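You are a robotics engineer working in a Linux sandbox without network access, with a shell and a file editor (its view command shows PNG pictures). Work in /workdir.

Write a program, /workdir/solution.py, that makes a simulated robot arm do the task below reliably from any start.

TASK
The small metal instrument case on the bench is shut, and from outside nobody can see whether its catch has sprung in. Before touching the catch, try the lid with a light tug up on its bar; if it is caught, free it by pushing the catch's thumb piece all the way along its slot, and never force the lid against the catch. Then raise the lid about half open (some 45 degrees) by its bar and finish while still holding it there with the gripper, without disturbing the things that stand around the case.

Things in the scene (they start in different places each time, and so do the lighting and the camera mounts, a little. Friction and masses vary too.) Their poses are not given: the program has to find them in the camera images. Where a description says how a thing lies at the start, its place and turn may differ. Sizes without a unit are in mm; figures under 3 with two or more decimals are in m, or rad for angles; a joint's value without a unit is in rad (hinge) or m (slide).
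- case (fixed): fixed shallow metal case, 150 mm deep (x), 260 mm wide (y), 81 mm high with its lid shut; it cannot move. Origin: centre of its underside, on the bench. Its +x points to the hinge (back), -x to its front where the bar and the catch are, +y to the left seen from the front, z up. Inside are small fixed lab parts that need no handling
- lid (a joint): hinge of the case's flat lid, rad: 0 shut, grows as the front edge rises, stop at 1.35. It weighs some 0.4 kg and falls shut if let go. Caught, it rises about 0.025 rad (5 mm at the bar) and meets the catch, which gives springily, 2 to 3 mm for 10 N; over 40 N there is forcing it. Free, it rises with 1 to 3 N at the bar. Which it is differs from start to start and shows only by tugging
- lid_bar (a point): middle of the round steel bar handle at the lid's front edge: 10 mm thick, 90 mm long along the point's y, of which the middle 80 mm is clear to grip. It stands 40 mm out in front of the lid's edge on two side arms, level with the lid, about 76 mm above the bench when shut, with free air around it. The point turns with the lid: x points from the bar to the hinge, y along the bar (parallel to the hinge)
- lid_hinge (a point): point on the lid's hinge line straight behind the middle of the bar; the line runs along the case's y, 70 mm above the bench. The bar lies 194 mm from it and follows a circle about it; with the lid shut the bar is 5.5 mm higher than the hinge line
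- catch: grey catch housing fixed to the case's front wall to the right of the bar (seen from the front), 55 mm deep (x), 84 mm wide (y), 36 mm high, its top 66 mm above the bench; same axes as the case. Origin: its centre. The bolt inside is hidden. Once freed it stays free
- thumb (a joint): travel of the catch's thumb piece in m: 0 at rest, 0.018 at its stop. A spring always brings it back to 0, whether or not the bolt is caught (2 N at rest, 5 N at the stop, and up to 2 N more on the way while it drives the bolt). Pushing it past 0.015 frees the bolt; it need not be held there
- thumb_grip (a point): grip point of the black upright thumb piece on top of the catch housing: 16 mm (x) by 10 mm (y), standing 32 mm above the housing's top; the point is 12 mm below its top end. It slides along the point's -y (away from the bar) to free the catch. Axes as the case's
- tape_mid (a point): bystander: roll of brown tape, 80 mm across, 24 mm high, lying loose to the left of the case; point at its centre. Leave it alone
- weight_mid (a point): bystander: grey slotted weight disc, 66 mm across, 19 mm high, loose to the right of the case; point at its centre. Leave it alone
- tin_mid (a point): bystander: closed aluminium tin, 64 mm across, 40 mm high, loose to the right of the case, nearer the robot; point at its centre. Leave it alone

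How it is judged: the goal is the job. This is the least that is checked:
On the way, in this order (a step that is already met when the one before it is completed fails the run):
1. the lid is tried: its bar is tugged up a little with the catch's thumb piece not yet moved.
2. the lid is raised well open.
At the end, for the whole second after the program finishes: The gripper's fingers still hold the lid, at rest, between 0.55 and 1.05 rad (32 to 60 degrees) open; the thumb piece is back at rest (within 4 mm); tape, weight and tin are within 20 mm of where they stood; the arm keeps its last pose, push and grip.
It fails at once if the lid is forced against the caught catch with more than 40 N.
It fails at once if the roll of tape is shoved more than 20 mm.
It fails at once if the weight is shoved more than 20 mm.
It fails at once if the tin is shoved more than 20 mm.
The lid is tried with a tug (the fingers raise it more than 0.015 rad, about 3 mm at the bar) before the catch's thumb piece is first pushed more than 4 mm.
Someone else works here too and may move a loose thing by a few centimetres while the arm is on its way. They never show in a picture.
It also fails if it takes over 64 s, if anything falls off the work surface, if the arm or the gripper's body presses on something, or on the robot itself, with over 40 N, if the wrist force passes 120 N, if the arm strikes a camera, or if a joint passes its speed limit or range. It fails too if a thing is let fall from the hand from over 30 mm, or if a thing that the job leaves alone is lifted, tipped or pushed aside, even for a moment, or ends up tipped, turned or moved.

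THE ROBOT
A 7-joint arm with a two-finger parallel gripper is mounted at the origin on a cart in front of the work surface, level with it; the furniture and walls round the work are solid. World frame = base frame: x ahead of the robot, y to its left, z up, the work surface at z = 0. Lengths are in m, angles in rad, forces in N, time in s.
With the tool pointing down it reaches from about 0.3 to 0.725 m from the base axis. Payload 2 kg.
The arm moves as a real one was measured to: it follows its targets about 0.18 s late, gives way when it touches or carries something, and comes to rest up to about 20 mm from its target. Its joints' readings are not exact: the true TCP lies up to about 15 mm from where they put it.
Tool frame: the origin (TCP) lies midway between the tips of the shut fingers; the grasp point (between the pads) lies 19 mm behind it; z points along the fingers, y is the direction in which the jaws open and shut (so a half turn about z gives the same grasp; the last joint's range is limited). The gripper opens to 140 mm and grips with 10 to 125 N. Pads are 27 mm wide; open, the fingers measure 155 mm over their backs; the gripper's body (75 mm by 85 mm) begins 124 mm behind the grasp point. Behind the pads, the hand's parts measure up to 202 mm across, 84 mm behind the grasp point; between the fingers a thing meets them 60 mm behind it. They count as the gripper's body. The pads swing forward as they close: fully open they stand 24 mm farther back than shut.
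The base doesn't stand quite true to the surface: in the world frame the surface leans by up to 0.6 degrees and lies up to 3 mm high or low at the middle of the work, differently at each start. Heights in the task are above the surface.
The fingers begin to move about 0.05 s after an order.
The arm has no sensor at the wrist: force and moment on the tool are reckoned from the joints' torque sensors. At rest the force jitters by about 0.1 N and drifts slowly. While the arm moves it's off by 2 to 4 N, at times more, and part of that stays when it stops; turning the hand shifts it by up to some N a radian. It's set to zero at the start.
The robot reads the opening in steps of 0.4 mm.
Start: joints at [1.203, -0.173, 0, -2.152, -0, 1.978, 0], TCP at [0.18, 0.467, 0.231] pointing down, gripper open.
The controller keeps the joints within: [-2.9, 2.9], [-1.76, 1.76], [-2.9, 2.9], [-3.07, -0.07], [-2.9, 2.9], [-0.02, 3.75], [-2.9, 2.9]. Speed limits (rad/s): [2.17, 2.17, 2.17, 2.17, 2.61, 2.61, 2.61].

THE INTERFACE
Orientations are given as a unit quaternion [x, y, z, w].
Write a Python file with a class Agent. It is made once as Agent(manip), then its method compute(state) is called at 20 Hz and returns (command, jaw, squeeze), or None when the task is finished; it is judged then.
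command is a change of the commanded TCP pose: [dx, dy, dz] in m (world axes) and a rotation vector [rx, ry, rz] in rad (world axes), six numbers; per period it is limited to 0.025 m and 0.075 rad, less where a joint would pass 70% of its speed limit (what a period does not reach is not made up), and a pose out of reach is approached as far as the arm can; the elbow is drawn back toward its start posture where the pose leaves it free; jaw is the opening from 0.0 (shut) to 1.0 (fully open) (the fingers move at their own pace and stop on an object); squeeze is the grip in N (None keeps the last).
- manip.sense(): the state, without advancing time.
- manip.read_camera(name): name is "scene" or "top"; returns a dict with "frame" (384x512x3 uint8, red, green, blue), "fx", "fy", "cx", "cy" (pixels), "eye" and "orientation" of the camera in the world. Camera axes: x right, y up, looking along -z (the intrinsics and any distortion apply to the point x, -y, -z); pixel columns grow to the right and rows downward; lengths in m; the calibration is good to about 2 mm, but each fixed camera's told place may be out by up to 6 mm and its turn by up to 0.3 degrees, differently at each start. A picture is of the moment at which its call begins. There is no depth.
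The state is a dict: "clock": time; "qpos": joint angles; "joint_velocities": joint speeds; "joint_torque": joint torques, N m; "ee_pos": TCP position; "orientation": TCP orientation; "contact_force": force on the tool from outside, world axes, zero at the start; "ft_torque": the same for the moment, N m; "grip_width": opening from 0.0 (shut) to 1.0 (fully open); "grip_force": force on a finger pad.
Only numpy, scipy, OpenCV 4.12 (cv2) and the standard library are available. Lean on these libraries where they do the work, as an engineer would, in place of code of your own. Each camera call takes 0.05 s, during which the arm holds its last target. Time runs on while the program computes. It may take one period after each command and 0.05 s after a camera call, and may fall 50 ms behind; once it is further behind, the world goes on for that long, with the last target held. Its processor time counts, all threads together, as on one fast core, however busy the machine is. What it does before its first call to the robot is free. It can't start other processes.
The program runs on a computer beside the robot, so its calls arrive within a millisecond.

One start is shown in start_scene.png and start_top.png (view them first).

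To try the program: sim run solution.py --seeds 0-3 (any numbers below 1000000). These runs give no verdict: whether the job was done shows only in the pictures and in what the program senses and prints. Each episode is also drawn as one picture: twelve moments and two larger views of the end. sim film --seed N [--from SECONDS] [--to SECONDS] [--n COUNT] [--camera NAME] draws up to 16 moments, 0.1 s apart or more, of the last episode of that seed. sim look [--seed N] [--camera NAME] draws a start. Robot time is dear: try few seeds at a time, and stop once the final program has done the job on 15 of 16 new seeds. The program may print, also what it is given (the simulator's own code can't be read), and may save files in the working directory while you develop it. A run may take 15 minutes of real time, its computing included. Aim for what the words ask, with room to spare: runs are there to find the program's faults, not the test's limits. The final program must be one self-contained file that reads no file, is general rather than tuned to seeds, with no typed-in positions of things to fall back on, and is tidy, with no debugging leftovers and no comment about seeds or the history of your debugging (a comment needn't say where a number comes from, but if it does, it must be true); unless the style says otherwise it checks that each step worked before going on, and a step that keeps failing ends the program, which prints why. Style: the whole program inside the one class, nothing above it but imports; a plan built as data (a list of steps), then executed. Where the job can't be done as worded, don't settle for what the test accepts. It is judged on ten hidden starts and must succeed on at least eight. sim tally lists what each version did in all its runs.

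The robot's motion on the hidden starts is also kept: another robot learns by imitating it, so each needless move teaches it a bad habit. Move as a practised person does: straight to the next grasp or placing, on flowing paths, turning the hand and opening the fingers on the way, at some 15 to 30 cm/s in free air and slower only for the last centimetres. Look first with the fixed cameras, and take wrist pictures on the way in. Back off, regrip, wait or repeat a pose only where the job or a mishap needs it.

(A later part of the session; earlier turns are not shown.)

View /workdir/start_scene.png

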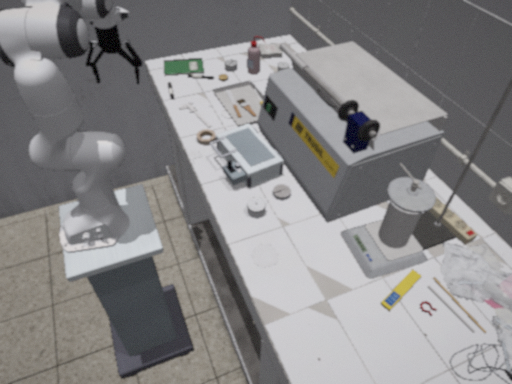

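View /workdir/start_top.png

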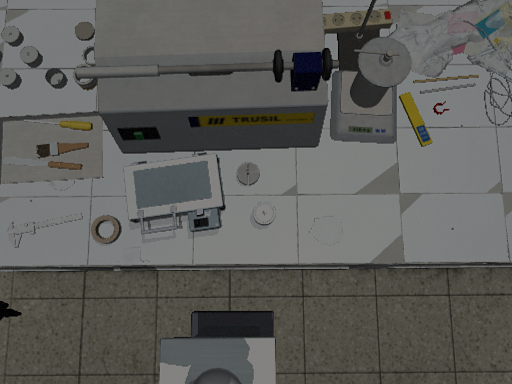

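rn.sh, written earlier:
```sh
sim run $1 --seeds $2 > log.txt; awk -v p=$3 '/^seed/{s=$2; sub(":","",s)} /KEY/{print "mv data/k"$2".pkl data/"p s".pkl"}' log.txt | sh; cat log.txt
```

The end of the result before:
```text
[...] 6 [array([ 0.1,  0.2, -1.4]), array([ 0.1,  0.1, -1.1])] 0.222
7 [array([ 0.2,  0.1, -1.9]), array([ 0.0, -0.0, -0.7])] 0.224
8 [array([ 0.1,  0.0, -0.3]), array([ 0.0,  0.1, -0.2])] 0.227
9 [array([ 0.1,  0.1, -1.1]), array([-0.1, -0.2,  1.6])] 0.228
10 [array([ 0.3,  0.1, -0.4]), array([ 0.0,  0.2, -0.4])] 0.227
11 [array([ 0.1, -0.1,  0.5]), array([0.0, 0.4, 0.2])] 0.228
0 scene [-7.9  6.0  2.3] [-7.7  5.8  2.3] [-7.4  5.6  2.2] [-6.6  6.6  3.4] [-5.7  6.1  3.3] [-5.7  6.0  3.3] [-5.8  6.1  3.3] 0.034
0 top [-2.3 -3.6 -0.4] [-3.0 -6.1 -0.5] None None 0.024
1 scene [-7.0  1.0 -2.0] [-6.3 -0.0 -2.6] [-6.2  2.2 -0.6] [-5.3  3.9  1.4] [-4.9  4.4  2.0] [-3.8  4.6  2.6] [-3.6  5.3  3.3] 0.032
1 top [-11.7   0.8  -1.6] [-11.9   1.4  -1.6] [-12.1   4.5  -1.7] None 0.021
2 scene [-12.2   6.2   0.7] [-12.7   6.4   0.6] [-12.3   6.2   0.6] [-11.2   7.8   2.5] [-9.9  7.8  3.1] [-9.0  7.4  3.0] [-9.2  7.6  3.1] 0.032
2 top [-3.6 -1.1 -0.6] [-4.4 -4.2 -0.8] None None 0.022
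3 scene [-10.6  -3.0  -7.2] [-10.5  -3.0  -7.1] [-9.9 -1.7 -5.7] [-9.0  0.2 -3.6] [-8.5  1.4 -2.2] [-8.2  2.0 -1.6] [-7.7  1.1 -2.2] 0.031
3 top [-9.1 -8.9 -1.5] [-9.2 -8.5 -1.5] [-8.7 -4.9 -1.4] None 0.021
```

```bash
cd /workdir; cat > devtail.py <<'E'


import pickle
Base = Agent
class Spy:
    def __init__(s,m): s.m=m; s.pics=[]
    def sense(s): return s.m.sense()
    def read_camera(s,n):
        st=s.m.sense();c=s.m.read_camera(n);s.pics.append((n,st,c));return c
class Agent(Base):
    def __init__(s,m):
        s.log=[];s.cur='';np.set_printoptions(precision=1,suppress=True,linewidth=170,floatmode='fixed')
        Base.__init__(s,Spy(m))
    def build_plan(s):
        P=Base.build_plan(s)
        def wrap(n,f):
            def g():
                s.cur=n;r=yield from f()
                print('%5.2f %-22s'%(s.state['clock'],n),s.tip()*1e3,'F',s.force(),'w %.1f'%(s.width()*1e3),'trim',s.trim*1e3)
                return r
            return g
        for p in P:p['do']=wrap(p['name'],p['do'])
        return P
    def sight_hand(s,n):
        k=len(s.sightings);Base.sight_hand(s,n)
        print('   sight',n,len(s.sightings)>k,(s.origin_estimate-np.mean(list(s.origin_seen.values()),0))*1e3)
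    def compute(s,st):
        c=Base.compute(s,st)
        if hasattr(s,'axes'):s.log.append(dict(st=dict(st),step=s.cur,tip=s.tip(),F=s.force(),ref=s.to_case(s.trail[-1][1:]),tgt=s.to_case(s.target),origin=s.origin.copy()))
        if c is None:
            k='%06d'%int(s.manip.pics[0][2]['eye'][0]*1e6);print('KEY',k)
            pickle.dump(dict(log=s.log,pics=s.manip.pics,seen=s.origin_seen,axes=s.axes),open(f'/workdir/data/k{k}.pkl','wb'))
        return c
E
cat > show.py <<'E'
import pickle,sys,numpy as np
np.set_printoptions(precision=1,suppress=True,linewidth=170,formatter={'float':'{:6.1f}'.format})
D=pickle.load(open(f'data/{sys.argv[1]}.pkl','rb'));a,b,k=map(float,sys.argv[2:5])
for l in D['log'][::int(k)]:
    st=l['st']
    if a<=st['clock']<=b:print('%5.2f %-10s'%(st['clock'],l['step'][:10]),'ref',l['ref']*1e3,'tgt',l['tgt']*1e3,'tip',l['tip']*1e3,'F',l['F'],'w %.1f g %.0f'%(st['grip_width']*140,st['grip_force']))
E
cat solution.py devtail.py > dev.py; sh rn.sh dev.py 0-3 r
```

```text
seed 0: ran (8.52 s, 0.23 s of it while the program computed)
  peaks (forces smoothed over 0.04 s; joint_speed as a share of its limit): {'wrist_N': 8.42, 'joint_speed': 0.3}
  printed:
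     0.38 find the case          [-538.2  454.1  229.7] F [-0.0 -0.2  0.1] w 140.2 trim [0.0 0.0 0.0]
       sight scene True [ 5.1 -2.7 -2.0]
       sight scene True [ 5.1 -3.1 -2.3]
       sight scene True [ 4.9 -3.0 -2.4]
     3.77 reach the bar          [-117.8   48.4   58.4] F [-1.3 -0.1 -1.2] w 36.0 trim [ 4.5  0.4 -1.5]
     3.98 grip the bar           [-120.6   48.9   56.2] F [-2.7 -2.6 -0.5] w 8.3 trim [ 4.5  0.4 -1.5]
    The lid is free.
     5.28 try the lid            [-119.4   49.0   71.5] F [-3.3 -2.4 -3.6] w 8.3 trim [ 4.5  0.4 -1.5]
     7.22 raise the lid          [-69.5  46.5 184.7] F [-5.6 -0.6  0.6] w 8.3 trim [ 4.5  0.4 -1.5]
    Holding the lid 42 degrees open.
    KEY 315142
seed 1: ran (28.27 s, 0.22 s of it while the program computed)
  peaks (forces smoothed over 0.04 s; joint_speed as a share of its limit): {'wrist_N': 16.24, 'joint_speed': 0.46}
  printed:
     0.37 find the case          [-282.2  459.5  229.6] F [ 0.1 -0.0 -0.0] w 140.2 trim [0.0 0.0 0.0]
       sight scene True [ 8.9 -2.1 -1.1]
       sight scene True [ 9.0 -3.3 -1.9]
       sight scene True [ 8.9 -4.2 -2.2]
     3.22 reach the bar          [-117.1   48.7   59.7] F [2.2 2.0 0.7] w 36.0 trim [ 4.9  1.7 -1.6]
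     3.42 grip the bar           [-121.2   48.7   55.7] F [-0.7  2.3  0.2] w 8.3 trim [ 4.9  1.7 -1.6]
    The lid is caught.
     4.42 try the lid            [-120.6   48.6   62.5] F [-0.4  3.1 -8.9] w 8.3 trim [ 4.9  1.7 -1.6]
     4.97 let go                 [-121.0   48.6   58.0] F [ 1.0  1.4 -0.3] w 18.2 trim [ 4.9  1.7 -1.6]
     8.62 push the thumb piece   [-113.8  -50.5   82.2] F [-0.6 15.2  4.8] w 0.0 trim [9.3 1.3 0.5]
    10.87 return to the bar      [-122.5   50.8   57.8] F [2.8 1.2 0.3] w 36.0 trim [8.9 4.0 1.3]
    11.07 grip the bar again     [-120.9   50.9   57.5] F [-2.1  1.2  5.2] w 8.3 trim [8.9 4.0 1.3]
    The lid is caught.
    12.02 ease the lid up        [-120.8   50.8   63.2] F [-0.1 -1.6 -5.5] w 8.3 trim [8.9 4.0 1.3]
    Could not ease the lid up: it is still caught.
    12.57 let go                 [-120.6   51.0   59.6] F [1.7 0.8 1.2] w 18.2 trim [8.9 4.0 1.3]
    16.17 push the thumb piece   [-113.6  -50.8   82.1] F [-1.5 16.2  3.2] w 0.0 trim [ 9.3 -4.0  0.8]
    18.42 return to the bar      [-122.1   51.7   57.9] F [1.1 0.5 1.2] w 36.0 trim [8.7 3.1 1.1]
    18.62 grip the bar again     [-121.0   51.8   57.3] F [-2.5  0.7  4.2] w 8.3 trim [8.7 3.1 1.1]
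    The lid is caught.
    19.57 ease the lid up        [-120.7   51.7   63.1] F [-0.8 -1.5 -5.1] w 8.3 trim [8.7 3.1 1.1]
    Could not ease the lid up: it is still caught.
    20.12 let go                 [-120.7   52.0   59.4] F [ 1.3  0.4 -0.5] w 18.2 trim [8.7 3.1 1.1]
    23.57 push the thumb piece   [-113.6  -50.2   82.0] F [ 0.6 15.6  3.9] w 0.0 trim [ 9.4 -4.4  0.9]
    25.77 return to the bar      [-122.4   51.6   57.7] F [2.8 1.7 0.2] w 36.0 trim [8.7 3.2 1.2]
    25.97 grip the bar again     [-121.0   51.8   57.4] F [-0.6  1.7  3.1] w 8.3 trim [8.7 3.2 1.2]
    The lid is caught.
    26.97 ease the lid up        [-120.7   51.6   64.0] F [ 0.0 -0.6 -8.3] w 8.3 trim [8.7 3.2 1.2]
    Could not ease the lid up: it is still caught.
    Giving up after 3 tries.
    KEY 326038
seed 2: ran (8.48 s, 0.23 s of it while the program computed)
  peaks (forces smoothed over 0.04 s; joint_speed as a share of its limit): {'wrist_N': 9.67, 'joint_speed': 0.31}
  printed:
     0.38 find the case          [-503.6  471.2  229.6] F [-0.1 -0.2  0.1] w 140.2 trim [0.0 0.0 0.0]
       sight scene True [ 7.4 -3.1 -1.9]
       sight scene True [ 7.5 -3.7 -2.2]
       sight scene True [ 7.4 -4.2 -2.4]
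     3.73 reach the bar          [-117.7   48.3   58.6] F [ 0.7 -1.1  0.6] w 36.0 trim [ 4.6  0.4 -1.6]
     3.93 grip the bar           [-121.5   48.8   56.0] F [-1.7 -1.5  1.0] w 8.3 trim [ 4.6  0.4 -1.6]
    The lid is free.
     5.23 try the lid            [-120.3   48.7   71.4] F [-1.3 -1.7 -2.7] w 8.3 trim [ 4.6  0.4 -1.6]
     7.18 raise the lid          [-71.1  45.6 184.4] F [-4.3 -2.2  0.3] w 8.3 trim [ 4.6  0.4 -1.6]
    Holding the lid 41 degrees open.
    KEY 298489
seed 3: ran (15.85 s, 0.2 s of it while the program computed)
  peaks (forces smoothed over 0.04 s; joint_speed as a share of its limit): {'wrist_N': 14.68, 'joint_speed': 0.43}
  printed:
     0.35 find the case          [-309.1  397.5  229.7] F [-0.1  0.0  0.1] w 140.2 trim [0.0 0.0 0.0]
       sight scene True [7.4 1.3 3.6]
       sight scene True [7.7 1.3 3.8]
       sight scene True [7.5 0.1 3.3]
     3.05 reach the bar          [-117.4   49.6   59.0] F [ 0.1 -0.7 -1.3] w 36.0 trim [ 4.5  2.2 -2.0]
     3.25 grip the bar           [-117.1   48.9   55.5] F [-2.7 -1.4  6.9] w 7.9 trim [ 4.5  2.2 -2.0]
    The lid is caught.
     3.45 try the lid            [-117.0   49.0   55.8] F [-1.8 -1.8 -2.4] w 7.9 trim [ 4.5  2.2 -2.0]
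     3.75 let go                 [-117.3   48.7   55.4] F [-1.2 -1.0 -1.8] w 30.5 trim [ 4.5  2.2 -2.0]
     7.45 push the thumb piece   [-113.6  -55.5   82.2] F [-2.3 12.2 -0.1] w 0.0 trim [7.7 1.7 0.8]
    Could not push the thumb piece: the fingers met no stop.
    11.00 push the thumb piece   [-114.7  -55.4   80.2] F [-3.1 11.7 -2.3] w 0.0 trim [10.3  2.5  6.4]
    Could not push the thumb piece: the fingers met no stop.
    14.55 push the thumb piece   [-114.9  -55.4   79.9] F [-1.9 11.6 -4.8] w -0.0 trim [9.7 3.5 7.3]
    Could not push the thumb piece: the fingers met no stop.
    Giving up after 3 tries.
    KEY 302378
seed 0 drawn, picture: /workdir/pics/film_26_0.png
seed 1 drawn, picture: /workdir/pics/film_26_1.png
seed 2 drawn, picture: /workdir/pics/film_26_2.png
seed 3 drawn, picture: /workdir/pics/film_26_3.png
4 run
```

```bash
cd /workdir; python show.py r1 2.8 5 1; echo; python show.py r1 5 12.1 2; echo; python show.py r3 2.9 3.8 1;echo; python show.py r3 5.4 7.6 2; echo;  python show.py r0 3.8 7.6 2
```

```bash
cd /workdir; sim film --seed 1 --from 6 --to 9 --n 12 --camera scene
```

```text
 2.82 reach the  ref [-119.0   50.0   68.2] tgt [-110.7   49.8   67.1] tip [-115.3   49.9   84.3] F [   1.9    2.5   -0.9] w 36.0 g 0
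 2.87 reach the  ref [-119.0   50.0   65.2] tgt [-111.2   49.8   64.0] tip [-115.1   49.8   79.7] F [   1.7    2.2    0.1] w 36.0 g 0
 2.92 reach the  ref [-119.0   50.0   62.2] tgt [-111.7   49.9   61.0] tip [-115.0   49.7   75.8] F [   1.1    2.0   -0.5] w 36.0 g 0
 2.97 reach the  ref [-119.0   50.0   59.2] tgt [-112.2   50.0   57.9] tip [-115.0   49.5   72.5] F [   0.9    2.2    0.5] w 36.0 g 0
 3.02 reach the  ref [-119.0   50.0   56.5] tgt [-112.7   50.0   55.2] tip [-115.2   49.3   69.7] F [   1.5    2.0    0.9] w 36.0 g 0
 3.07 reach the  ref [-119.0   50.0   56.5] tgt [-113.1   50.1   55.1] tip [-115.5   49.2   67.0] F [   1.6    2.3    1.4] w 36.0 g 0
 3.12 reach the  ref [-119.0   50.0   56.5] tgt [-113.5   50.3   55.0] tip [-115.8   49.0   64.5] F [   2.0    2.2    0.7] w 36.0 g 0
 3.17 reach the  ref [-119.0   50.0   56.5] tgt [-113.8   50.4   54.9] tip [-116.3   48.9   62.0] F [   1.9    2.1    0.3] w 36.0 g 0
 3.22 grip the b ref [-119.0   50.0   56.5] tgt [-113.8   50.4   54.9] tip [-117.1   48.7   59.7] F [   2.2    2.0    0.7] w 36.0 g 0
 3.27 grip the b ref [-119.0   50.0   56.5] tgt [-113.8   50.4   54.9] tip [-117.8   48.6   58.0] F [   1.9    1.8    0.1] w 36.0 g 0
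 3.32 grip the b ref [-119.0   50.0   56.5] tgt [-113.8   50.4   54.9] tip [-118.4   48.5   56.8] F [   1.7    2.0    0.3] w 26.1 g 0
 3.37 grip the b ref [-119.0   50.0   56.5] tgt [-113.8   50.4   54.9] tip [-118.8   48.6   56.1] F [  -0.0    2.4    8.6] w 13.9 g 5
 3.42 try the li ref [-119.1   49.9   58.0] tgt [-113.9   50.3   56.4] tip [-121.2   48.7   55.7] F [  -0.7    2.3    0.2] w 8.3 g 29
 3.47 try the li ref [-119.1   49.8   59.5] tgt [-113.9   50.2   57.9] tip [-121.2   48.6   55.7] F [   0.2    1.8    1.6] w 8.3 g 29
 3.52 try the li ref [-119.1   49.7   61.0] tgt [-114.0   50.1   59.4] tip [-121.2   48.7   55.7] F [   0.9    2.0    0.4] w 8.3 g 29
 3.57 try the li ref [-119.2   49.6   62.5] tgt [-114.0   50.0   60.9] tip [-121.2   48.6   55.8] F [   1.2    2.0   -1.0] w 8.3 g 29
 3.62 try the li ref [-119.2   49.5   64.0] tgt [-114.0   49.9   62.4] tip [-121.2   48.6   55.8] F [   1.3    2.1   -1.3] w 8.3 g 29
 3.67 try the li ref [-119.2   49.4   65.5] tgt [-114.0   49.8   63.9] tip [-121.2   48.6   55.9] F [   1.0    2.2   -1.3] w 8.3 g 29
 3.72 try the li ref [-119.2   49.3   67.0] tgt [-114.0   49.7   65.4] tip [-121.2   48.6   55.9] F [   0.6    2.2   -1.4] w 8.3 g 29
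 3.77 try the li ref [-119.2   49.2   68.5] tgt [-114.0   49.6   66.9] tip [-121.2   48.6   55.9] F [   0.4    2.6   -1.8] w 8.3 g 29
 3.82 try the li ref [-119.2   49.1   70.0] tgt [-114.0   49.5   68.4] tip [-121.1   48.6   56.0] F [   0.4    2.5   -1.8] w 8.3 g 29
 3.87 try the li ref [-119.1   49.1   71.5] tgt [-114.0   49.5   69.9] tip [-121.1   48.6   56.0] F [  -0.1    2.8   -1.7] w 8.3 g 29
 3.92 try the li ref [-119.1   49.0   73.0] tgt [-113.9   49.4   71.4] tip [-121.1   48.6   56.1] F [  -0.2    3.0   -1.6] w 8.3 g 29
 3.97 try the li ref [-119.0   48.9   74.5] tgt [-113.8   49.3   72.9] tip [-121.0   48.6   56.1] F [  -0.6    2.7   -1.5] w 8.3 g 29
 4.02 try the li ref [-118.9   48.9   76.0] tgt [-113.8   49.2   74.4] tip [-120.9   48.6   56.4] F [  -2.3    2.9   -1.6] w 8.3 g 29
 4.07 try the li ref [-118.8   48.8   77.5] tgt [-113.6   49.2   75.9] tip [-120.9   48.6   56.6] F [  -1.8    3.1   -2.0] w 8.3 g 29
 4.12 try the li ref [-118.7   48.7   78.9] tgt [-113.5   49.1   77.4] tip [-120.9   48.6   57.1] F [  -1.6    3.0   -2.4] w 8.3 g 29
 4.17 try the li ref [-118.5   48.7   80.4] tgt [-113.4   49.1   78.9] tip [-120.9   48.6   57.8] F [  -1.7    3.0   -2.7] w 8.3 g 29
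 4.22 try the li ref [-118.4   48.7   81.9] tgt [-113.2   49.1   80.3] tip [-120.9   48.6   58.7] F [  -1.7    2.3   -3.2] w 8.3 g 29
 4.27 try the li ref [-118.1   48.7   83.4] tgt [-113.0   49.1   81.8] tip [-120.8   48.6   59.8] F [  -1.5    2.5   -3.1] w 8.3 g 29
 4.32 try the li ref [-117.9   48.7   84.9] tgt [-112.7   49.1   83.3] tip [-120.7   48.6   61.0] F [  -0.9    2.7   -4.3] w 8.3 g 29
 4.37 try the li ref [-117.6   48.7   86.4] tgt [-112.5   49.1   84.8] tip [-120.7   48.6   62.1] F [  -0.9    3.3   -7.5] w 8.3 g 29
 4.42 let go     ref [-117.8   48.7   84.9] tgt [-112.6   49.1   83.3] tip [-120.6   48.6   62.5] F [  -0.4    3.1   -8.9] w 8.3 g 29
 4.47 let go     ref [-118.1   48.7   81.9] tgt [-113.0   49.1   80.3] tip [-120.6   48.6   62.6] F [  -0.2    3.0   -9.9] w 8.3 g 29
 4.52 let go     ref [-118.6   48.7   77.9] tgt [-113.4   49.1   76.3] tip [-120.6   48.6   62.6] F [  -0.1    2.9   -9.9] w 8.3 g 29
 4.57 let go     ref [-119.1   48.7   73.9] tgt [-113.9   49.1   72.4] tip [-120.6   48.6   62.6] F [  -0.3    3.1   -9.9] w 8.3 g 29
 4.62 let go     ref [-119.5   48.7   70.0] tgt [-114.4   49.1   68.4] tip [-120.6   48.6   62.7] F [  -0.5    3.0   -9.8] w 8.3 g 29
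 4.67 let go     ref [-120.0   48.7   66.0] tgt [-114.8   49.1   64.4] tip [-120.7   48.6   62.6] F [   0.8    3.2   -9.5] w 8.3 g 29
 4.72 let go     ref [-120.5   48.7   62.0] tgt [-115.3   49.1   60.5] tip [-120.8   48.6   62.5] F [   1.7    3.4   -8.9] w 8.3 g 29
 4.77 let go     ref [-120.9   48.7   58.1] tgt [-115.8   49.1   56.5] tip [-121.0   48.6   62.1] F [   2.5    3.6   -7.3] w 8.3 g 29
 4.82 let go     ref [-121.2   48.7   55.7] tgt [-116.0   49.1   54.2] tip [-121.0   48.6   61.5] F [   2.2    3.2   -5.0] w 8.3 g 29
 4.87 let go     ref [-121.2   48.7   55.7] tgt [-116.0   49.1   54.2] tip [-121.0   48.6   60.5] F [   1.6    2.4   -2.0] w 8.3 g 30
 4.92 let go     ref [-121.2   48.7   55.7] tgt [-116.0   49.1   54.2] tip [-121.1   48.6   59.3] F [   1.2    2.3   -1.6] w 8.3 g 30
 4.97 push the t ref [-121.2   48.6   57.2] tgt [-116.0   49.1   55.7] tip [-121.0   48.6   58.0] F [   1.0    1.4   -0.3] w 18.2 g 0

 5.02 push the t ref [-121.2   48.6   60.2] tgt [-116.0   49.1   58.6] tip [-121.1   48.3   56.8] F [   1.3    1.4    0.4] w 30.5 g 0
 5.12 push the t ref [-121.1   48.1   70.7] tgt [-115.9   48.8   69.1] tip [-121.2   47.7   55.7] F [   1.6    1.8    0.5] w 36.0 g 0
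 5.22 push the t ref [-120.9   46.3   86.1] tgt [-115.7   47.2   84.7] tip [-121.2   47.4   55.8] F [   1.5    2.2    0.7] w 36.0 g 0
 5.32 push the t ref [-120.5   42.2  101.5] tgt [-115.6   43.4  100.5] tip [-119.4   47.6   58.2] F [   1.3    2.5   -0.2] w 36.0 g 0
 5.42 push the t ref [-119.8   34.2  115.3] tgt [-116.0   35.8  114.6] tip [-116.1   47.6   66.3] F [   1.7    1.3   -0.9] w 36.0 g 0
 5.52 push the t ref [-118.6   20.9  123.8] tgt [-116.4   23.0  123.6] tip [-114.2   46.2   80.2] F [   2.2    2.4   -0.8] w 36.0 g 0
 5.62 push the t ref [-117.2    5.1  124.6] tgt [-116.9    7.8  125.3] tip [-112.9   41.6   96.7] F [   0.6    2.8   -0.3] w 36.0 g 0
 5.72 push the t ref [-116.0   -8.6  120.2] tgt [-117.7   -5.4  122.5] tip [-112.2   32.4  111.1] F [   1.3    2.3    0.4] w 26.1 g 0
 5.82 push the t ref [-115.2  -17.0  112.7] tgt [-118.5  -14.0  116.6] tip [-112.4   19.1  119.2] F [   1.7    1.7    0.8] w 2.0 g 0
 5.92 push the t ref [-114.9  -21.0  105.7] tgt [-119.2  -18.7  110.7] tip [-113.5    4.5  120.5] F [   0.6    2.6    0.5] w 0.0 g 0
 6.02 push the t ref [-114.7  -22.9  100.0] tgt [-119.2  -21.4  105.5] tip [-116.0   -7.4  118.8] F [   1.2    1.6   -0.1] w 0.0 g 0
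 6.12 push the t ref [-114.6  -24.1   94.2] tgt [-118.3  -23.4   99.4] tip [-119.2  -14.4  115.0] F [   1.6    1.4    0.1] w 0.0 g 0
 6.22 push the t ref [-114.5  -24.8   88.2] tgt [-116.6  -24.7   92.8] tip [-122.5  -17.8  110.1] F [   0.7    2.2    0.5] w 0.0 g 0
 6.32 push the t ref [-114.5  -25.0   82.2] tgt [-114.4  -25.7   86.1] tip [-123.4  -20.0  104.6] F [   0.3    3.1    0.2] w 0.0 g 0
 6.42 push the t ref [-114.5  -25.0   82.0] tgt [-112.4  -26.2   85.2] tip [-122.5  -22.1   98.4] F [   0.5    2.4    0.6] w 0.0 g 0
 6.52 push the t ref [-114.5  -25.0   82.0] tgt [-110.6  -26.5   84.4] tip [-121.2  -24.0   91.9] F [   2.2    1.2    0.2] w 0.0 g 0
 6.62 push the t ref [-114.5  -25.0   82.0] tgt [-109.0  -26.5   83.0] tip [-120.7  -25.2   86.6] F [   2.8    1.8   -0.0] w 0.0 g 0
 6.72 push the t ref [-114.5  -25.0   82.0] tgt [-107.5  -26.4   82.5] tip [-120.4  -25.6   83.3] F [   2.4    2.1    0.4] w 0.0 g 0
 6.82 push the t ref [-114.5  -25.0   82.0] tgt [-106.1  -26.2   82.4] tip [-119.9  -25.8   81.8] F [   2.6    2.2    0.6] w 0.0 g 0
 6.92 push the t ref [-114.5  -25.0   82.0] tgt [-104.9  -26.0   82.6] tip [-119.3  -25.6   81.3] F [   2.5    2.3    0.4] w 0.0 g 0
 7.02 push the t ref [-114.5  -26.5   82.0] tgt [-103.9  -27.5   82.7] tip [-118.3  -25.3   81.5] F [   3.1    1.7    0.8] w 0.0 g 0
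 7.12 push the t ref [-114.5  -30.5   82.0] tgt [-103.2  -31.5   82.8] tip [-116.8  -25.2   81.9] F [   2.1    1.7    0.5] w 0.0 g 0
 7.22 push the t ref [-114.5  -34.5   82.0] tgt [-102.9  -35.5   82.7] tip [-115.4  -25.9   82.3] F [   1.9    2.1    0.4] w 0.0 g 0
 7.32 push the t ref [-114.5  -38.5   82.0] tgt [-102.9  -39.5   82.6] tip [-114.4  -28.6   82.4] F [   1.4    2.1    0.8] w 0.0 g 0
 7.42 push the t ref [-114.5  -42.5   82.0] tgt [-103.0  -43.5   82.5] tip [-113.9  -32.8   82.3] F [   0.9    1.9    0.4] w 0.0 g 0
 7.52 push the t ref [-114.5  -46.5   82.0] tgt [-103.2  -47.5   82.5] tip [-113.8  -37.4   82.1] F [   0.6    2.6    0.9] w 0.0 g 0
 7.62 push the t ref [-114.5  -50.5   82.0] tgt [-103.4  -51.5   82.5] tip [-113.8  -41.9   81.8] F [   1.3    2.8   -0.2] w 0.0 g 0
 7.72 push the t ref [-114.5  -54.5   82.0] tgt [-103.6  -55.5   82.5] tip [-113.7  -44.0   81.9] F [   1.4    4.1    1.9] w 0.0 g 1
 7.82 push the t ref [-114.5  -58.5   82.0] tgt [-103.8  -59.5   82.6] tip [-113.8  -45.2   81.9] F [   2.1    4.4    1.2] w 0.0 g 1
 7.92 push the t ref [-114.5  -62.5   82.0] tgt [-103.9  -63.5   82.6] tip [-113.9  -47.1   81.9] F [   1.5    4.7    1.1] w 0.0 g 2
 8.02 push the t ref [-114.5  -66.5   82.0] tgt [-104.1  -67.5   82.6] tip [-113.7  -48.8   82.0] F [   1.7    6.3    2.7] w 0.0 g 3
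 8.12 push the t ref [-114.5  -70.5   82.0] tgt [-104.3  -71.5   82.6] tip [-113.8  -49.0   82.0] F [   0.8    7.6    3.7] w 0.0 g 3
 8.22 push the t ref [-114.5  -74.5   82.0] tgt [-104.5  -75.5   82.6] tip [-113.8  -49.3   82.0] F [   1.2    9.4    3.3] w 0.0 g 4
 8.32 push the t ref [-114.5  -78.5   82.0] tgt [-104.7  -79.5   82.6] tip [-113.8  -49.6   82.1] F [   0.6   10.4    3.7] w 0.0 g 5
 8.42 push the t ref [-114.5  -82.5   82.0] tgt [-104.8  -83.5   82.6] tip [-113.8  -49.9   82.1] F [   0.4   12.1    4.0] w 0.0 g 5
 8.52 push the t ref [-114.5  -86.5   82.0] tgt [-105.0  -87.5   82.5] tip [-113.7  -50.2   82.2] F [  -0.3   13.6    4.6] w 0.0 g 6
 8.62 return to  ref [-114.5  -87.0   82.1] tgt [-105.2  -90.0   82.6] tip [-113.8  -50.5   82.2] F [  -0.6   15.2    4.8] w 0.0 g 7
 8.72 return to  ref [-114.4  -79.5   82.8] tgt [-105.3  -86.9   83.2] tip [-113.8  -50.8   82.3] F [  -0.6   16.4    4.6] w 0.0 g 7
 8.82 return to  ref [-114.2  -66.1   84.4] tgt [-105.3  -78.7   84.9] tip [-113.8  -50.7   82.3] F [  -0.5   16.0    4.6] w 0.0 g 7
 8.92 return to  ref [-114.1  -50.4   87.2] tgt [-105.3  -64.9   88.3] tip [-113.7  -50.2   82.3] F [  -1.3   12.9    4.0] w 0.0 g 6
 9.02 return to  ref [-113.9  -35.1   91.9] tgt [-105.2  -50.2   93.9] tip [-113.7  -49.3   82.3] F [  -1.7    7.6    2.9] w 0.0 g 3
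 9.12 return to  ref [-113.8  -22.1  100.8] tgt [-105.2  -37.5  104.1] tip [-113.4  -47.9   82.3] F [  -0.7    2.6    0.7] w 0.0 g 1
 9.22 return to  ref [-114.0  -16.0  115.4] tgt [-105.8  -31.7  120.1] tip [-111.9  -43.3   82.8] F [   0.3    2.0   -0.3] w 0.0 g 1
 9.32 return to  ref [-115.0   -2.2  123.0] tgt [-108.1  -18.0  128.4] tip [-107.4  -36.5   87.7] F [   1.6    2.7   -1.2] w 0.0 g 0
 9.42 return to  ref [-116.2   13.6  125.0] tgt [-111.5   -0.6  130.0] tip [-104.1  -29.7   99.1] F [   2.0    0.9   -1.5] w 0.0 g 0
 9.52 return to  ref [-117.4   29.0  121.9] tgt [-115.3   14.7  127.6] tip [-102.9  -20.4  112.0] F [   2.7    0.6    1.0] w 9.9 g 0
 9.62 return to  ref [-118.2   40.1  110.7] tgt [-119.0   25.7  117.1] tip [-103.1   -6.9  121.7] F [   2.4    1.4    1.7] w 34.1 g 0
 9.72 return to  ref [-118.6   45.4   97.7] tgt [-122.4   31.3  104.7] tip [-104.3    9.0  125.2] F [   2.7    2.2    2.4] w 36.0 g 0
 9.82 return to  ref [-118.8   47.8   87.2] tgt [-124.4   35.1   95.2] tip [-111.8   23.4  120.1] F [   1.1    2.5    1.5] w 36.0 g 0
 9.92 return to  ref [-118.9   48.8   79.7] tgt [-124.5   38.2   88.2] tip [-119.9   32.4  110.1] F [   1.1    2.6   -0.2] w 36.0 g 0
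10.02 return to  ref [-119.0   49.4   73.7] tgt [-123.1   41.0   82.2] tip [-125.8   36.2  100.1] F [   1.4    1.9   -0.5] w 36.0 g 0
10.12 return to  ref [-119.0   49.8   67.7] tgt [-120.7   43.8   75.8] tip [-129.1   37.7   91.9] F [   1.7    1.4    0.2] w 36.0 g 0
10.22 return to  ref [-119.0   49.9   61.7] tgt [-118.0   46.4   69.0] tip [-129.5   39.1   85.7] F [   2.8    0.2   -0.2] w 36.0 g 0
10.32 return to  ref [-119.0   50.0   56.5] tgt [-115.7   48.6   62.9] tip [-127.7   41.1   80.2] F [   2.1    1.0    0.8] w 36.0 g 0
10.42 return to  ref [-119.0   50.0   56.5] tgt [-114.0   50.2   62.0] tip [-125.4   43.8   74.1] F [   2.2    1.1    0.8] w 36.0 g 0
10.52 return to  ref [-119.0   50.0   56.5] tgt [-112.7   51.3   60.9] tip [-123.9   46.5   67.5] F [   3.1    2.2    1.0] w 36.0 g 0
10.62 return to  ref [-119.0   50.0   56.5] tgt [-111.5   51.7   59.1] tip [-123.6   48.6   62.4] F [   3.1    1.8   -0.4] w 36.0 g 0
10.72 return to  ref [-119.0   50.0   56.5] tgt [-110.4   51.8   58.3] tip [-123.3   49.9   59.5] F [   2.3    1.2   -0.1] w 36.0 g 0
10.82 return to  ref [-119.0   50.0   56.5] tgt [-109.4   51.7   57.8] tip [-122.8   50.6   58.1] F [   2.8    1.1    0.2] w 36.0 g 0
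10.92 grip the b ref [-119.0   50.0   56.5] tgt [-109.4   51.7   57.8] tip [-122.1   50.8   57.6] F [   2.9    1.2   -0.0] w 36.0 g 0
11.02 grip the b ref [-119.0   50.0   56.5] tgt [-109.4   51.7   57.8] tip [-121.2   50.9   57.4] F [   3.0    1.4    0.1] w 13.5 g 0
11.12 ease the l ref [-119.1   50.1   59.5] tgt [-109.5   51.8   60.8] tip [-120.9   50.9   57.5] F [  -2.1    0.9    5.4] w 8.3 g 29
11.22 ease the l ref [-119.1   50.3   62.5] tgt [-109.5   52.0   63.8] tip [-121.0   50.9   57.5] F [  -2.0    0.7    5.5] w 8.3 g 29
11.32 ease the l ref [-119.1   50.4   65.5] tgt [-109.5   52.1   66.8] tip [-120.9   50.9   57.6] F [  -2.1    0.5    4.8] w 8.3 g 29
11.42 ease the l ref [-119.1   50.5   68.5] tgt [-109.5   52.2   69.8] tip [-120.8   50.9   57.6] F [  -2.0    0.6    2.9] w 8.3 g 29
11.52 ease the l ref [-119.0   50.6   71.5] tgt [-109.4   52.3   72.8] tip [-120.9   50.9   57.6] F [  -1.3    0.4    1.1] w 8.3 g 29
11.62 ease the l ref [-118.9   50.7   74.5] tgt [-109.3   52.4   75.8] tip [-120.9   50.9   57.7] F [  -0.6    0.4   -1.9] w 8.3 g 29
11.72 ease the l ref [-118.7   50.8   77.5] tgt [-109.1   52.5   78.8] tip [-120.9   51.0   57.9] F [  -0.5   -0.1   -2.5] w 8.3 g 29
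11.82 ease the l ref [-118.5   50.8   80.5] tgt [-108.9   52.5   81.7] tip [-120.9   50.9   58.8] F [  -1.0   -1.1   -3.2] w 8.3 g 29
11.92 ease the l ref [-118.2   50.9   83.5] tgt [-108.6   52.6   84.7] tip [-120.8   50.9   60.7] F [  -1.0   -1.1   -3.5] w 8.3 g 29
12.02 let go     ref [-118.1   50.9   83.4] tgt [-108.5   52.6   84.7] tip [-120.8   50.8   63.2] F [  -0.1   -1.6   -5.5] w 8.3 g 29

 2.90 reach the  ref [-119.0   50.0   56.5] tgt [-113.7   51.5   54.6] tip [-116.5   50.6   66.1] F [  -0.0   -1.5   -0.1] w 36.0 g 0
 2.95 reach the  ref [-119.0   50.0   56.5] tgt [-114.0   51.4   54.6] tip [-116.6   50.3   63.7] F [  -0.5   -0.7   -1.0] w 36.0 g 0
 3.00 reach the  ref [-119.0   50.0   56.5] tgt [-114.2   51.4   54.5] tip [-116.9   50.0   61.2] F [  -0.4   -1.1   -1.4] w 36.0 g 0
 3.05 grip the b ref [-119.0   50.0   56.5] tgt [-114.2   51.4   54.5] tip [-117.4   49.6   59.0] F [   0.1   -0.7   -1.3] w 36.0 g 0
 3.10 grip the b ref [-119.0   50.0   56.5] tgt [-114.2   51.4   54.5] tip [-117.8   49.2   57.4] F [  -0.0   -1.1   -1.5] w 36.0 g 0
 3.15 grip the b ref [-119.0   50.0   56.5] tgt [-114.2   51.4   54.5] tip [-118.3   49.0   56.2] F [   0.1   -1.2   -1.3] w 26.1 g 0
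 3.20 grip the b ref [-119.0   50.0   56.5] tgt [-114.2   51.4   54.5] tip [-118.5   48.9   55.6] F [   0.3   -1.0   -1.2] w 13.5 g 0
 3.25 try the li ref [-118.7   49.9   58.0] tgt [-113.9   51.4   55.9] tip [-117.1   48.9   55.5] F [  -2.7   -1.4    6.9] w 7.9 g 31
 3.30 try the li ref [-118.5   49.8   59.4] tgt [-113.7   51.3   57.4] tip [-117.1   48.9   55.6] F [  -1.9   -2.1    1.4] w 7.9 g 30
 3.35 try the li ref [-118.2   49.7   60.9] tgt [-113.4   51.2   58.9] tip [-117.1   48.9   55.7] F [  -1.9   -1.9   -0.0] w 7.9 g 30
 3.40 try the li ref [-117.9   49.7   62.4] tgt [-113.1   51.1   60.4] tip [-117.1   49.0   55.7] F [  -1.8   -1.9   -1.5] w 7.9 g 30
 3.45 let go     ref [-117.7   49.5   60.9] tgt [-113.0   50.9   58.9] tip [-117.0   49.0   55.8] F [  -1.8   -1.8   -2.4] w 7.9 g 30
 3.50 let go     ref [-117.4   49.2   57.9] tgt [-112.6   50.6   55.9] tip [-117.0   48.9   55.8] F [  -1.5   -1.6   -3.6] w 7.9 g 30
 3.55 let go     ref [-117.1   48.9   55.5] tgt [-112.3   50.4   53.5] tip [-117.0   48.9   55.8] F [  -1.5   -1.6   -3.6] w 7.9 g 30
 3.60 let go     ref [-117.1   48.9   55.5] tgt [-112.3   50.4   53.5] tip [-117.1   48.9   55.8] F [  -1.1   -1.5   -3.7] w 7.9 g 30
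 3.65 let go     ref [-117.1   48.9   55.5] tgt [-112.3   50.4   53.5] tip [-117.1   48.9   55.7] F [  -1.3   -1.8   -1.5] w 7.9 g 30
 3.70 let go     ref [-117.1   48.9   55.5] tgt [-112.3   50.4   53.5] tip [-117.2   48.9   55.5] F [  -1.6   -1.7   -1.9] w 17.8 g 0
 3.75 push the t ref [-117.1   48.9   57.0] tgt [-112.3   50.4   55.0] tip [-117.3   48.7   55.4] F [  -1.2   -1.0   -1.8] w 30.5 g 0
 3.80 push the t ref [-117.1   48.9   60.0] tgt [-112.3   50.4   58.0] tip [-117.3   48.5   55.3] F [  -1.1   -1.3   -1.7] w 35.6 g 0

 5.40 push the t ref [-114.5  -25.0   82.0] tgt [-109.2  -26.3   82.5] tip [-121.4  -25.9   87.2] F [  -0.5   -0.5   -1.3] w 0.0 g 0
 5.50 push the t ref [-114.5  -25.0   82.0] tgt [-107.6  -25.9   81.9] tip [-120.8  -26.8   83.7] F [  -0.2   -0.8   -1.5] w 0.0 g 0
 5.60 push the t ref [-114.5  -25.0   82.0] tgt [-106.1  -25.4   81.9] tip [-120.2  -27.1   81.7] F [   0.3   -0.6   -1.4] w 0.0 g 0
 5.70 push the t ref [-114.5  -25.0   82.0] tgt [-104.8  -24.9   82.1] tip [-119.4  -26.9   80.9] F [   0.4   -0.4   -1.3] w 0.0 g 0
 5.80 push the t ref [-114.5  -26.5   82.0] tgt [-103.8  -26.2   82.4] tip [-118.1  -26.4   81.0] F [   0.7   -1.0   -1.1] w 0.0 g 0
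 5.90 push the t ref [-114.5  -30.5   82.0] tgt [-103.3  -30.2   82.5] tip [-116.4  -25.9   81.4] F [   0.2   -0.5   -1.8] w 0.0 g 0
 6.00 push the t ref [-114.5  -34.5   82.0] tgt [-103.1  -34.2   82.6] tip [-114.9  -26.4   81.8] F [  -0.1    0.2   -1.9] w 0.0 g 0
 6.10 push the t ref [-114.5  -38.5   82.0] tgt [-103.2  -38.2   82.6] tip [-113.9  -29.0   81.9] F [   0.3    1.0   -1.6] w 0.0 g 0
 6.20 push the t ref [-114.5  -42.5   82.0] tgt [-103.4  -42.2   82.7] tip [-113.3  -33.2   81.9] F [   0.3    0.7   -0.9] w 0.0 g 0
 6.30 push the t ref [-114.5  -46.5   82.0] tgt [-103.8  -46.2   82.7] tip [-113.2  -37.4   81.8] F [   0.1    1.5    0.3] w 0.0 g 1
 6.40 push the t ref [-114.5  -50.5   82.0] tgt [-104.1  -50.2   82.8] tip [-113.2  -38.9   81.8] F [  -0.3    2.9    0.0] w 0.0 g 1
 6.50 push the t ref [-114.5  -54.5   82.0] tgt [-104.4  -54.2   82.8] tip [-113.2  -40.5   81.9] F [  -0.4    3.6    0.1] w 0.0 g 1
 6.60 push the t ref [-114.5  -58.5   82.0] tgt [-104.7  -58.2   82.8] tip [-113.3  -42.9   81.9] F [  -0.2    4.3    0.3] w 0.0 g 2
 6.70 push the t ref [-114.5  -62.5   82.0] tgt [-105.0  -62.2   82.8] tip [-113.4  -45.9   81.9] F [  -0.0    4.5    0.2] w 0.0 g 2
 6.80 push the t ref [-114.5  -66.5   82.0] tgt [-105.3  -66.2   82.9] tip [-113.5  -49.0   81.9] F [  -0.0    4.6   -1.1] w 0.0 g 2
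 6.90 push the t ref [-114.5  -70.5   82.0] tgt [-105.5  -70.2   82.9] tip [-113.6  -51.9   82.0] F [   0.2    5.2   -1.8] w 0.0 g 2
 7.00 push the t ref [-114.5  -74.5   82.0] tgt [-105.7  -74.2   82.9] tip [-113.6  -54.3   82.0] F [  -0.1    5.5   -1.3] w 0.0 g 3
 7.10 push the t ref [-114.5  -78.5   82.0] tgt [-106.0  -78.2   82.9] tip [-113.7  -55.1   82.0] F [  -0.7    7.1   -1.0] w 0.0 g 4
 7.20 push the t ref [-114.5  -82.5   82.0] tgt [-106.2  -82.2   82.9] tip [-113.6  -55.2   82.0] F [  -0.7    8.4   -0.7] w 0.0 g 4
 7.30 push the t ref [-114.5  -86.5   82.0] tgt [-106.4  -86.2   82.8] tip [-113.6  -55.4   82.1] F [  -1.2    9.8   -0.6] w 0.0 g 5
 7.40 push the t ref [-114.5  -90.0   82.0] tgt [-106.6  -89.7   82.8] tip [-113.6  -55.5   82.1] F [  -1.7   11.3   -0.3] w 0.0 g 6
 7.50 push the t ref [-114.4  -87.2   85.5] tgt [-106.8  -90.6   86.3] tip [-113.6  -55.6   82.2] F [  -2.3   12.6   -0.0] w 0.0 g 7
 7.60 push the t ref [-114.3  -80.4   93.5] tgt [-106.9  -88.6   94.3] tip [-113.5  -55.7   82.2] F [  -2.7   13.2    0.2] w 0.0 g 7

 3.83 grip the b ref [-119.0   50.0   56.5] tgt [-114.8   51.7   55.0] tip [-118.4   48.4   57.2] F [  -1.1   -0.3   -0.9] w 36.0 g 0
 3.92 grip the b ref [-119.0   50.0   56.5] tgt [-114.8   51.7   55.0] tip [-119.1   48.8   56.3] F [  -1.4   -0.2   -0.6] w 13.5 g 0
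 4.03 try the li ref [-119.0   49.8   59.5] tgt [-114.8   51.5   58.0] tip [-120.7   48.8   56.2] F [  -3.1   -0.4    3.1] w 8.3 g 29
 4.12 try the li ref [-119.0   49.7   62.5] tgt [-114.7   51.3   61.0] tip [-120.7   48.8   56.1] F [  -2.9   -0.6    3.3] w 8.3 g 30
 4.22 try the li ref [-118.9   49.5   65.5] tgt [-114.7   51.2   64.0] tip [-120.7   48.9   56.2] F [  -2.6   -0.4    1.6] w 8.3 g 29
 4.33 try the li ref [-118.9   49.4   68.5] tgt [-114.6   51.0   67.0] tip [-120.7   48.8   56.2] F [  -2.5   -0.4   -0.4] w 8.3 g 29
 4.42 try the li ref [-118.7   49.2   71.5] tgt [-114.5   50.9   70.0] tip [-120.6   48.9   56.3] F [  -2.2   -0.2   -1.9] w 8.3 g 29
 4.53 try the li ref [-118.6   49.1   74.5] tgt [-114.3   50.8   73.0] tip [-120.6   48.9   56.4] F [  -2.7   -0.4   -2.4] w 8.3 g 29
 4.62 try the li ref [-118.3   49.0   77.5] tgt [-114.1   50.7   75.9] tip [-120.4   49.0   56.9] F [  -4.9   -1.1   -2.6] w 8.3 g 29
 4.72 try the li ref [-118.1   48.9   80.4] tgt [-113.8   50.6   78.9] tip [-120.4   49.0   57.7] F [  -4.4   -1.0   -3.0] w 8.3 g 29
 4.83 try the li ref [-117.7   48.9   83.4] tgt [-113.4   50.6   81.9] tip [-120.3   49.0   59.4] F [  -4.1   -1.3   -3.6] w 8.3 g 29
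 4.92 try the li ref [-117.1   48.9   86.4] tgt [-112.9   50.6   84.9] tip [-120.2   49.1   61.8] F [  -3.5   -1.2   -4.3] w 8.3 g 29
 5.03 try the li ref [-116.5   48.9   89.3] tgt [-112.3   50.6   87.8] tip [-120.1   49.1   64.4] F [  -3.6   -1.4   -4.5] w 8.3 g 29
 5.12 try the li ref [-115.9   48.9   92.2] tgt [-111.6   50.6   90.7] tip [-119.8   49.1   67.2] F [  -3.3   -1.8   -4.3] w 8.3 g 29
 5.22 try the li ref [-115.2   48.9   95.2] tgt [-110.9   50.6   93.6] tip [-119.5   49.0   70.0] F [  -3.2   -2.1   -3.4] w 8.3 g 29
 5.33 raise the  ref [-114.2   48.9   99.5] tgt [-109.9   50.6   98.0] tip [-119.2   49.0   73.0] F [  -3.1   -1.7   -4.6] w 8.3 g 29
 5.42 raise the  ref [-111.5   48.9  109.7] tgt [-107.2   50.6  108.2] tip [-118.9   48.9   75.8] F [  -3.1   -2.1   -3.8] w 8.3 g 29
 5.53 raise the  ref [-106.3   48.9  123.8] tgt [-102.1   50.6  122.3] tip [-118.4   48.8   79.5] F [  -2.8   -2.5   -5.0] w 8.3 g 29
 5.62 raise the  ref [-100.2   48.9  137.4] tgt [ -95.9   50.6  135.9] tip [-117.3   48.7   86.2] F [  -4.3   -1.7   -5.3] w 8.3 g 29
 5.72 raise the  ref [ -92.9   48.9  150.6] tgt [ -88.7   50.6  149.1] tip [-115.1   48.4   97.2] F [  -2.9   -2.4   -3.9] w 8.3 g 29
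 5.83 raise the  ref [ -84.7   48.9  163.1] tgt [ -80.5   50.6  161.6] tip [-111.2   48.0  111.4] F [  -5.7   -1.6   -3.8] w 8.3 g 29
 5.92 raise the  ref [ -75.6   48.9  174.9] tgt [ -71.4   50.6  173.4] tip [-105.7   47.7  126.7] F [  -4.9   -2.7   -2.9] w 8.3 g 29
 6.03 raise the  ref [ -67.4   48.9  184.2] tgt [ -63.1   50.6  182.7] tip [ -98.8   47.4  141.9] F [  -6.9   -0.9   -2.4] w 8.3 g 29
 6.12 raise the  ref [ -61.0   48.9  190.7] tgt [ -56.8   50.6  189.2] tip [ -90.5   47.1  156.5] F [  -4.3   -1.3   -2.7] w 8.3 g 29
 6.22 raise the  ref [ -59.9   48.9  191.8] tgt [ -55.7   50.6  190.3] tip [ -81.2   47.0  170.2] F [  -3.1   -2.4   -2.8] w 8.3 g 29
 6.33 raise the  ref [ -59.9   48.9  191.8] tgt [ -55.7   50.6  190.3] tip [ -73.4   46.7  180.1] F [  -3.5   -0.4   -1.3] w 8.3 g 29
 6.42 raise the  ref [ -59.9   48.9  191.8] tgt [ -55.7   50.6  190.3] tip [ -69.6   46.6  184.5] F [  -4.4   -1.3    0.1] w 8.3 g 29
 6.53 raise the  ref [ -59.9   48.9  191.8] tgt [ -55.7   50.6  190.3] tip [ -69.1   46.5  185.1] F [  -5.2   -1.5    0.6] w 8.3 g 29
 6.62 raise the  ref [ -59.9   48.9  191.8] tgt [ -55.7   50.6  190.3] tip [ -69.4   46.5  184.8] F [  -5.6   -1.3    0.9] w 8.3 g 29
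 6.72 raise the  ref [ -59.9   48.9  191.8] tgt [ -55.7   50.6  190.3] tip [ -69.5   46.5  184.7] F [  -5.2   -1.0    0.6] w 8.3 g 29
 6.83 raise the  ref [ -59.9   48.9  191.8] tgt [ -55.7   50.6  190.3] tip [ -69.5   46.5  184.7] F [  -5.4   -0.8    0.6] w 8.3 g 29
 6.92 raise the  ref [ -59.9   48.9  191.8] tgt [ -55.7   50.6  190.3] tip [ -69.5   46.5  184.7] F [  -5.5   -0.6    0.4] w 8.3 g 29
 7.03 raise the  ref [ -59.9   48.9  191.8] tgt [ -55.7   50.6  190.3] tip [ -69.5   46.4  184.7] F [  -5.4   -0.7    0.4] w 8.3 g 29
 7.12 raise the  ref [ -59.9   48.9  191.8] tgt [ -55.7   50.6  190.3] tip [ -69.5   46.4  184.7] F [  -5.5   -0.9    0.5] w 8.3 g 29
 7.22 raise the  ref [ -59.9   48.9  191.8] tgt [ -55.7   50.6  190.3] tip [ -69.5   46.5  184.7] F [  -5.6   -0.6    0.6] w 8.3 g 29
```

```text
picture: /workdir/pics/part_0_1.png
```

View /workdir/pics/part_0_1.png

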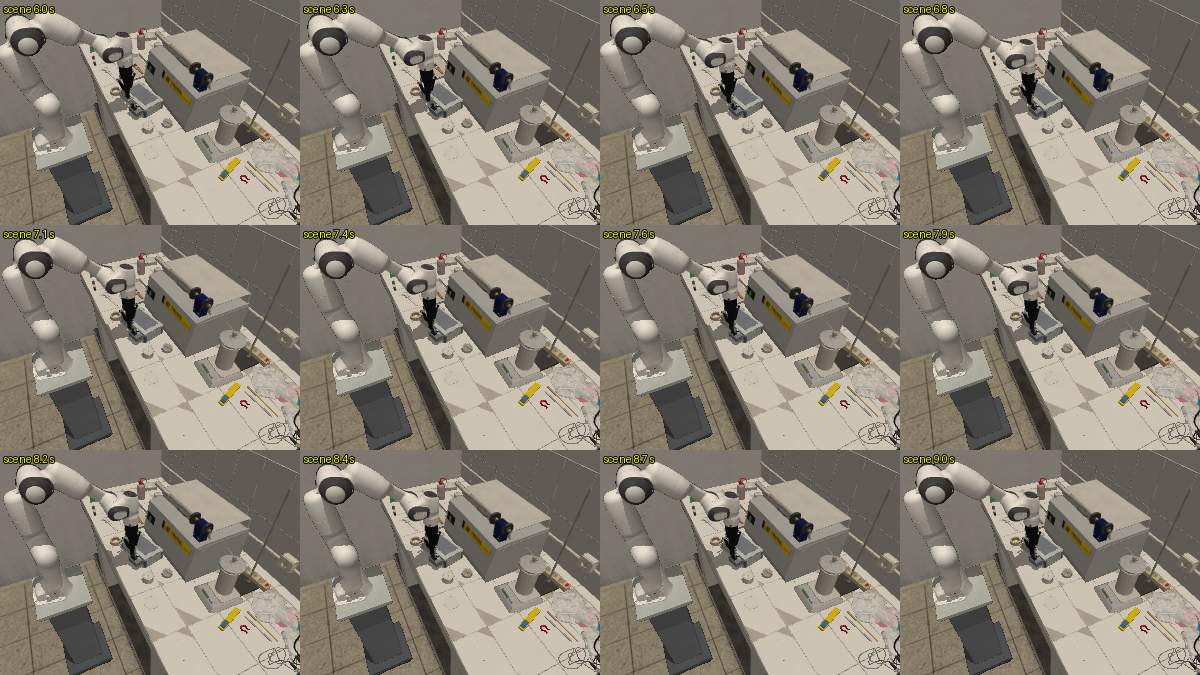

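```bash
cd /workdir; cat > fr.py <<'E'
import pickle,numpy as np
from scipy.spatial.transform import Rotation as R
np.set_printoptions(precision=4,suppress=True,linewidth=170)
DH=[(0,.333,0),(0,0,-1),(0,.316,1),(.0825,0,1),(-.0825,.384,-1),(0,0,1),(.088,0,1)]
def jac(q,p):
    r=R.identity();o=np.zeros(3);J=[]
    for (a,d,al),t in zip(DH,q):
        o=o+r.apply([a,0,0]);r=r*R.from_euler('XZ',[al*np.pi/2,t]);z=r.apply([0,0,1]);o=o+d*z
        J.append(np.r_[np.cross(z,p-o),z])
    return np.array(J).T,r.inv().apply(p-o)
rows=[]
for s in range(4):
    D=pickle.load(open(f'data/r{s}.pkl','rb'));L=D['log'];C=D['axes'];rt=C*R.from_matrix([[0,1,0],[1,0,0],[0,0,-1]])
    for a,l in zip(L,L[1:]):
        st=l['st']
        if st['clock']<2.6 or st['grip_force']>0.2:continue
        J,t=jac(st['qpos'],st['ee_pos'])
        e=np.r_[a['origin']+C.apply(a['tgt'])-st['ee_pos'],(rt*R.from_quat(st['orientation']).inv()).as_rotvec()]
        rows.append((np.linalg.pinv(J)@e,st['joint_velocities']))
print(t)
E=np.array([r[0] for r in rows]);V=np.array([r[1] for r in rows])
for j in range(7):
    m=abs(V[:,j])>.02
    A=np.c_[V[m,j],np.sign(V[m,j]),np.ones(m.sum())];c=np.linalg.lstsq(A,E[m,j],rcond=None)[0];print(j+1,m.sum(),c,np.std(A@c-E[m,j]))
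E
python fr.py; python show.py r1 11.9 12.4 1
cat > probe.py <<'E'


class Agent(Agent):
    def build_plan(s):
        return [dict(name="find",do=s.find_case,redo="find"),dict(name="p",do=s.probe,redo="p")]
    def settle(s,n=14):
        for _ in range(n):
            s.update_trim((1,1,1));yield s.command(s.trail[-1][1:])
    def probe(s):
        yield from s.reach_bar();yield from s.grip_bar();print('bar',s.tip()*1e3);yield from s.let_go()
        yield from s.glide([s.above(s.tip(),.125)],.15);s.opening=0
        for x,y in((-.1145,-.1),(-.1145,-.0555)):
            yield from s.glide([[x,y,.125]],.15);yield from s.settle()
            f=s.force()[2];yield from s.glide([[x,y,.02]],.03,trim_axes=(1,1,0),until=lambda:s.force()[2]-f>6)
            print('touch',s.tip()*1e3,s.force()-[0,0,f]);yield from s.glide([[x,y,.125]],.15,trim_axes=(0,0,0))
        for x,z in((-.1145,.082),(-.122,.082),(-.1145,.09)):
            s.cur='push%d_%d'%(-x*1e3,z*1e3)
            yield from s.glide([[x,-.025,.125]],.15);yield from s.settle(6);yield from s.glide([[x,-.025,z]],.06);yield from s.settle()
            f=s.force();yield from s.glide([[x,-.115,z]],.04,trim_axes=(1,0,1),until=lambda:s.force()[1]-f[1]>13)
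            print('push',s.tip()*1e3,s.force()-f,s.state['ft_torque']*100);s.manip.read_camera('scene')
            yield from s.glide([[x,-.025,z]],.1,trim_axes=(0,0,0));yield from s.settle(4);yield from s.glide([[x,-.025,.125]],.15)
E
cat solution.py devtail.py probe.py > dev2.py; sh rn.sh dev2.py 1 p
```

```text
[0.     0.     0.3509]
1 338 [0.037  0.0034 0.0033] 0.009435709886472219
2 379 [ 0.1781  0.0154 -0.0106] 0.017367861430563812
3 278 [ 0.1212  0.0027 -0.0109] 0.015175846340895003
4 261 [ 0.1429  0.0099 -0.0074] 0.016072286705651355
5 111 [ 0.1036  0.0181 -0.0053] 0.004263725248130386
6 320 [0.1795 0.0179 0.0084] 0.01624959316284757
7 313 [0.1335 0.0264 0.0104] 0.009608373273336515
11.92 ease the l ref [-118.2   50.9   83.5] tgt [-108.6   52.6   84.7] tip [-120.8   50.9   60.7] F [  -1.0   -1.1   -3.5] w 8.3 g 29
11.97 ease the l ref [-118.0   50.9   84.9] tgt [-108.4   52.6   86.2] tip [-120.8   50.9   61.9] F [  -0.6   -1.5   -3.2] w 8.3 g 29
12.02 let go     ref [-118.1   50.9   83.4] tgt [-108.5   52.6   84.7] tip [-120.8   50.8   63.2] F [  -0.1   -1.6   -5.5] w 8.3 g 29
12.07 let go     ref [-118.4   50.9   80.5] tgt [-108.9   52.6   81.7] tip [-120.7   50.8   64.1] F [   0.2   -2.0   -7.2] w 8.3 g 29
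12.12 let go     ref [-118.9   50.9   76.5] tgt [-109.3   52.6   77.8] tip [-120.7   50.8   64.3] F [   0.5   -1.6   -7.7] w 8.3 g 29
12.17 let go     ref [-119.3   50.9   72.5] tgt [-109.7   52.6   73.8] tip [-120.7   50.8   64.4] F [   0.5   -1.6   -8.0] w 8.3 g 29
12.22 let go     ref [-119.7   50.9   68.5] tgt [-110.2   52.6   69.8] tip [-120.7   50.8   64.3] F [   0.7   -1.5   -8.1] w 8.3 g 29
12.27 let go     ref [-120.2   50.9   64.6] tgt [-110.6   52.6   65.8] tip [-120.8   50.8   64.2] F [   0.7   -1.5   -7.4] w 8.3 g 29
12.32 let go     ref [-120.6   50.9   60.6] tgt [-111.0   52.6   61.9] tip [-121.0   50.8   63.9] F [   2.6   -1.5   -6.2] w 8.3 g 29
12.37 let go     ref [-120.9   50.9   57.6] tgt [-111.4   52.6   58.8] tip [-121.1   50.8   63.3] F [   2.6   -1.3   -4.8] w 8.3 g 29
seed 1: ran (27.87 s, 0.22 s of it while the program computed)
  peaks (forces smoothed over 0.04 s; joint_speed as a share of its limit): {'wrist_N': 15.91, 'joint_speed': 0.46}
  printed:
       sight scene True [ 8.9 -2.1 -1.1]
       sight scene True [ 9.0 -3.3 -1.9]
       sight scene True [ 8.9 -4.2 -2.2]
    bar [-121.2   48.7   55.7]
    touch [-113.7 -100.1   70.8] [-1.7  1.6  8.5]
    touch [-118.2  -54.1  102.9] [-3.9  2.6  8.8]
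    push [-113.8  -50.6   82.2] [-2.8 13.0  4.4] [424.8 190.1 -19.9]
    push [-121.2  -50.1   82.0] [-2.0 13.1  2.2] [349.0 146.1 -18.1]
    push [-113.4  -50.8   89.9] [-1.5 13.6  2.8] [400.1 149.8 -25.9]
    Holding the lid 14 degrees open.
    KEY 326038
seed 1 drawn, picture: /workdir/pics/film_27_1.png
1 run
```

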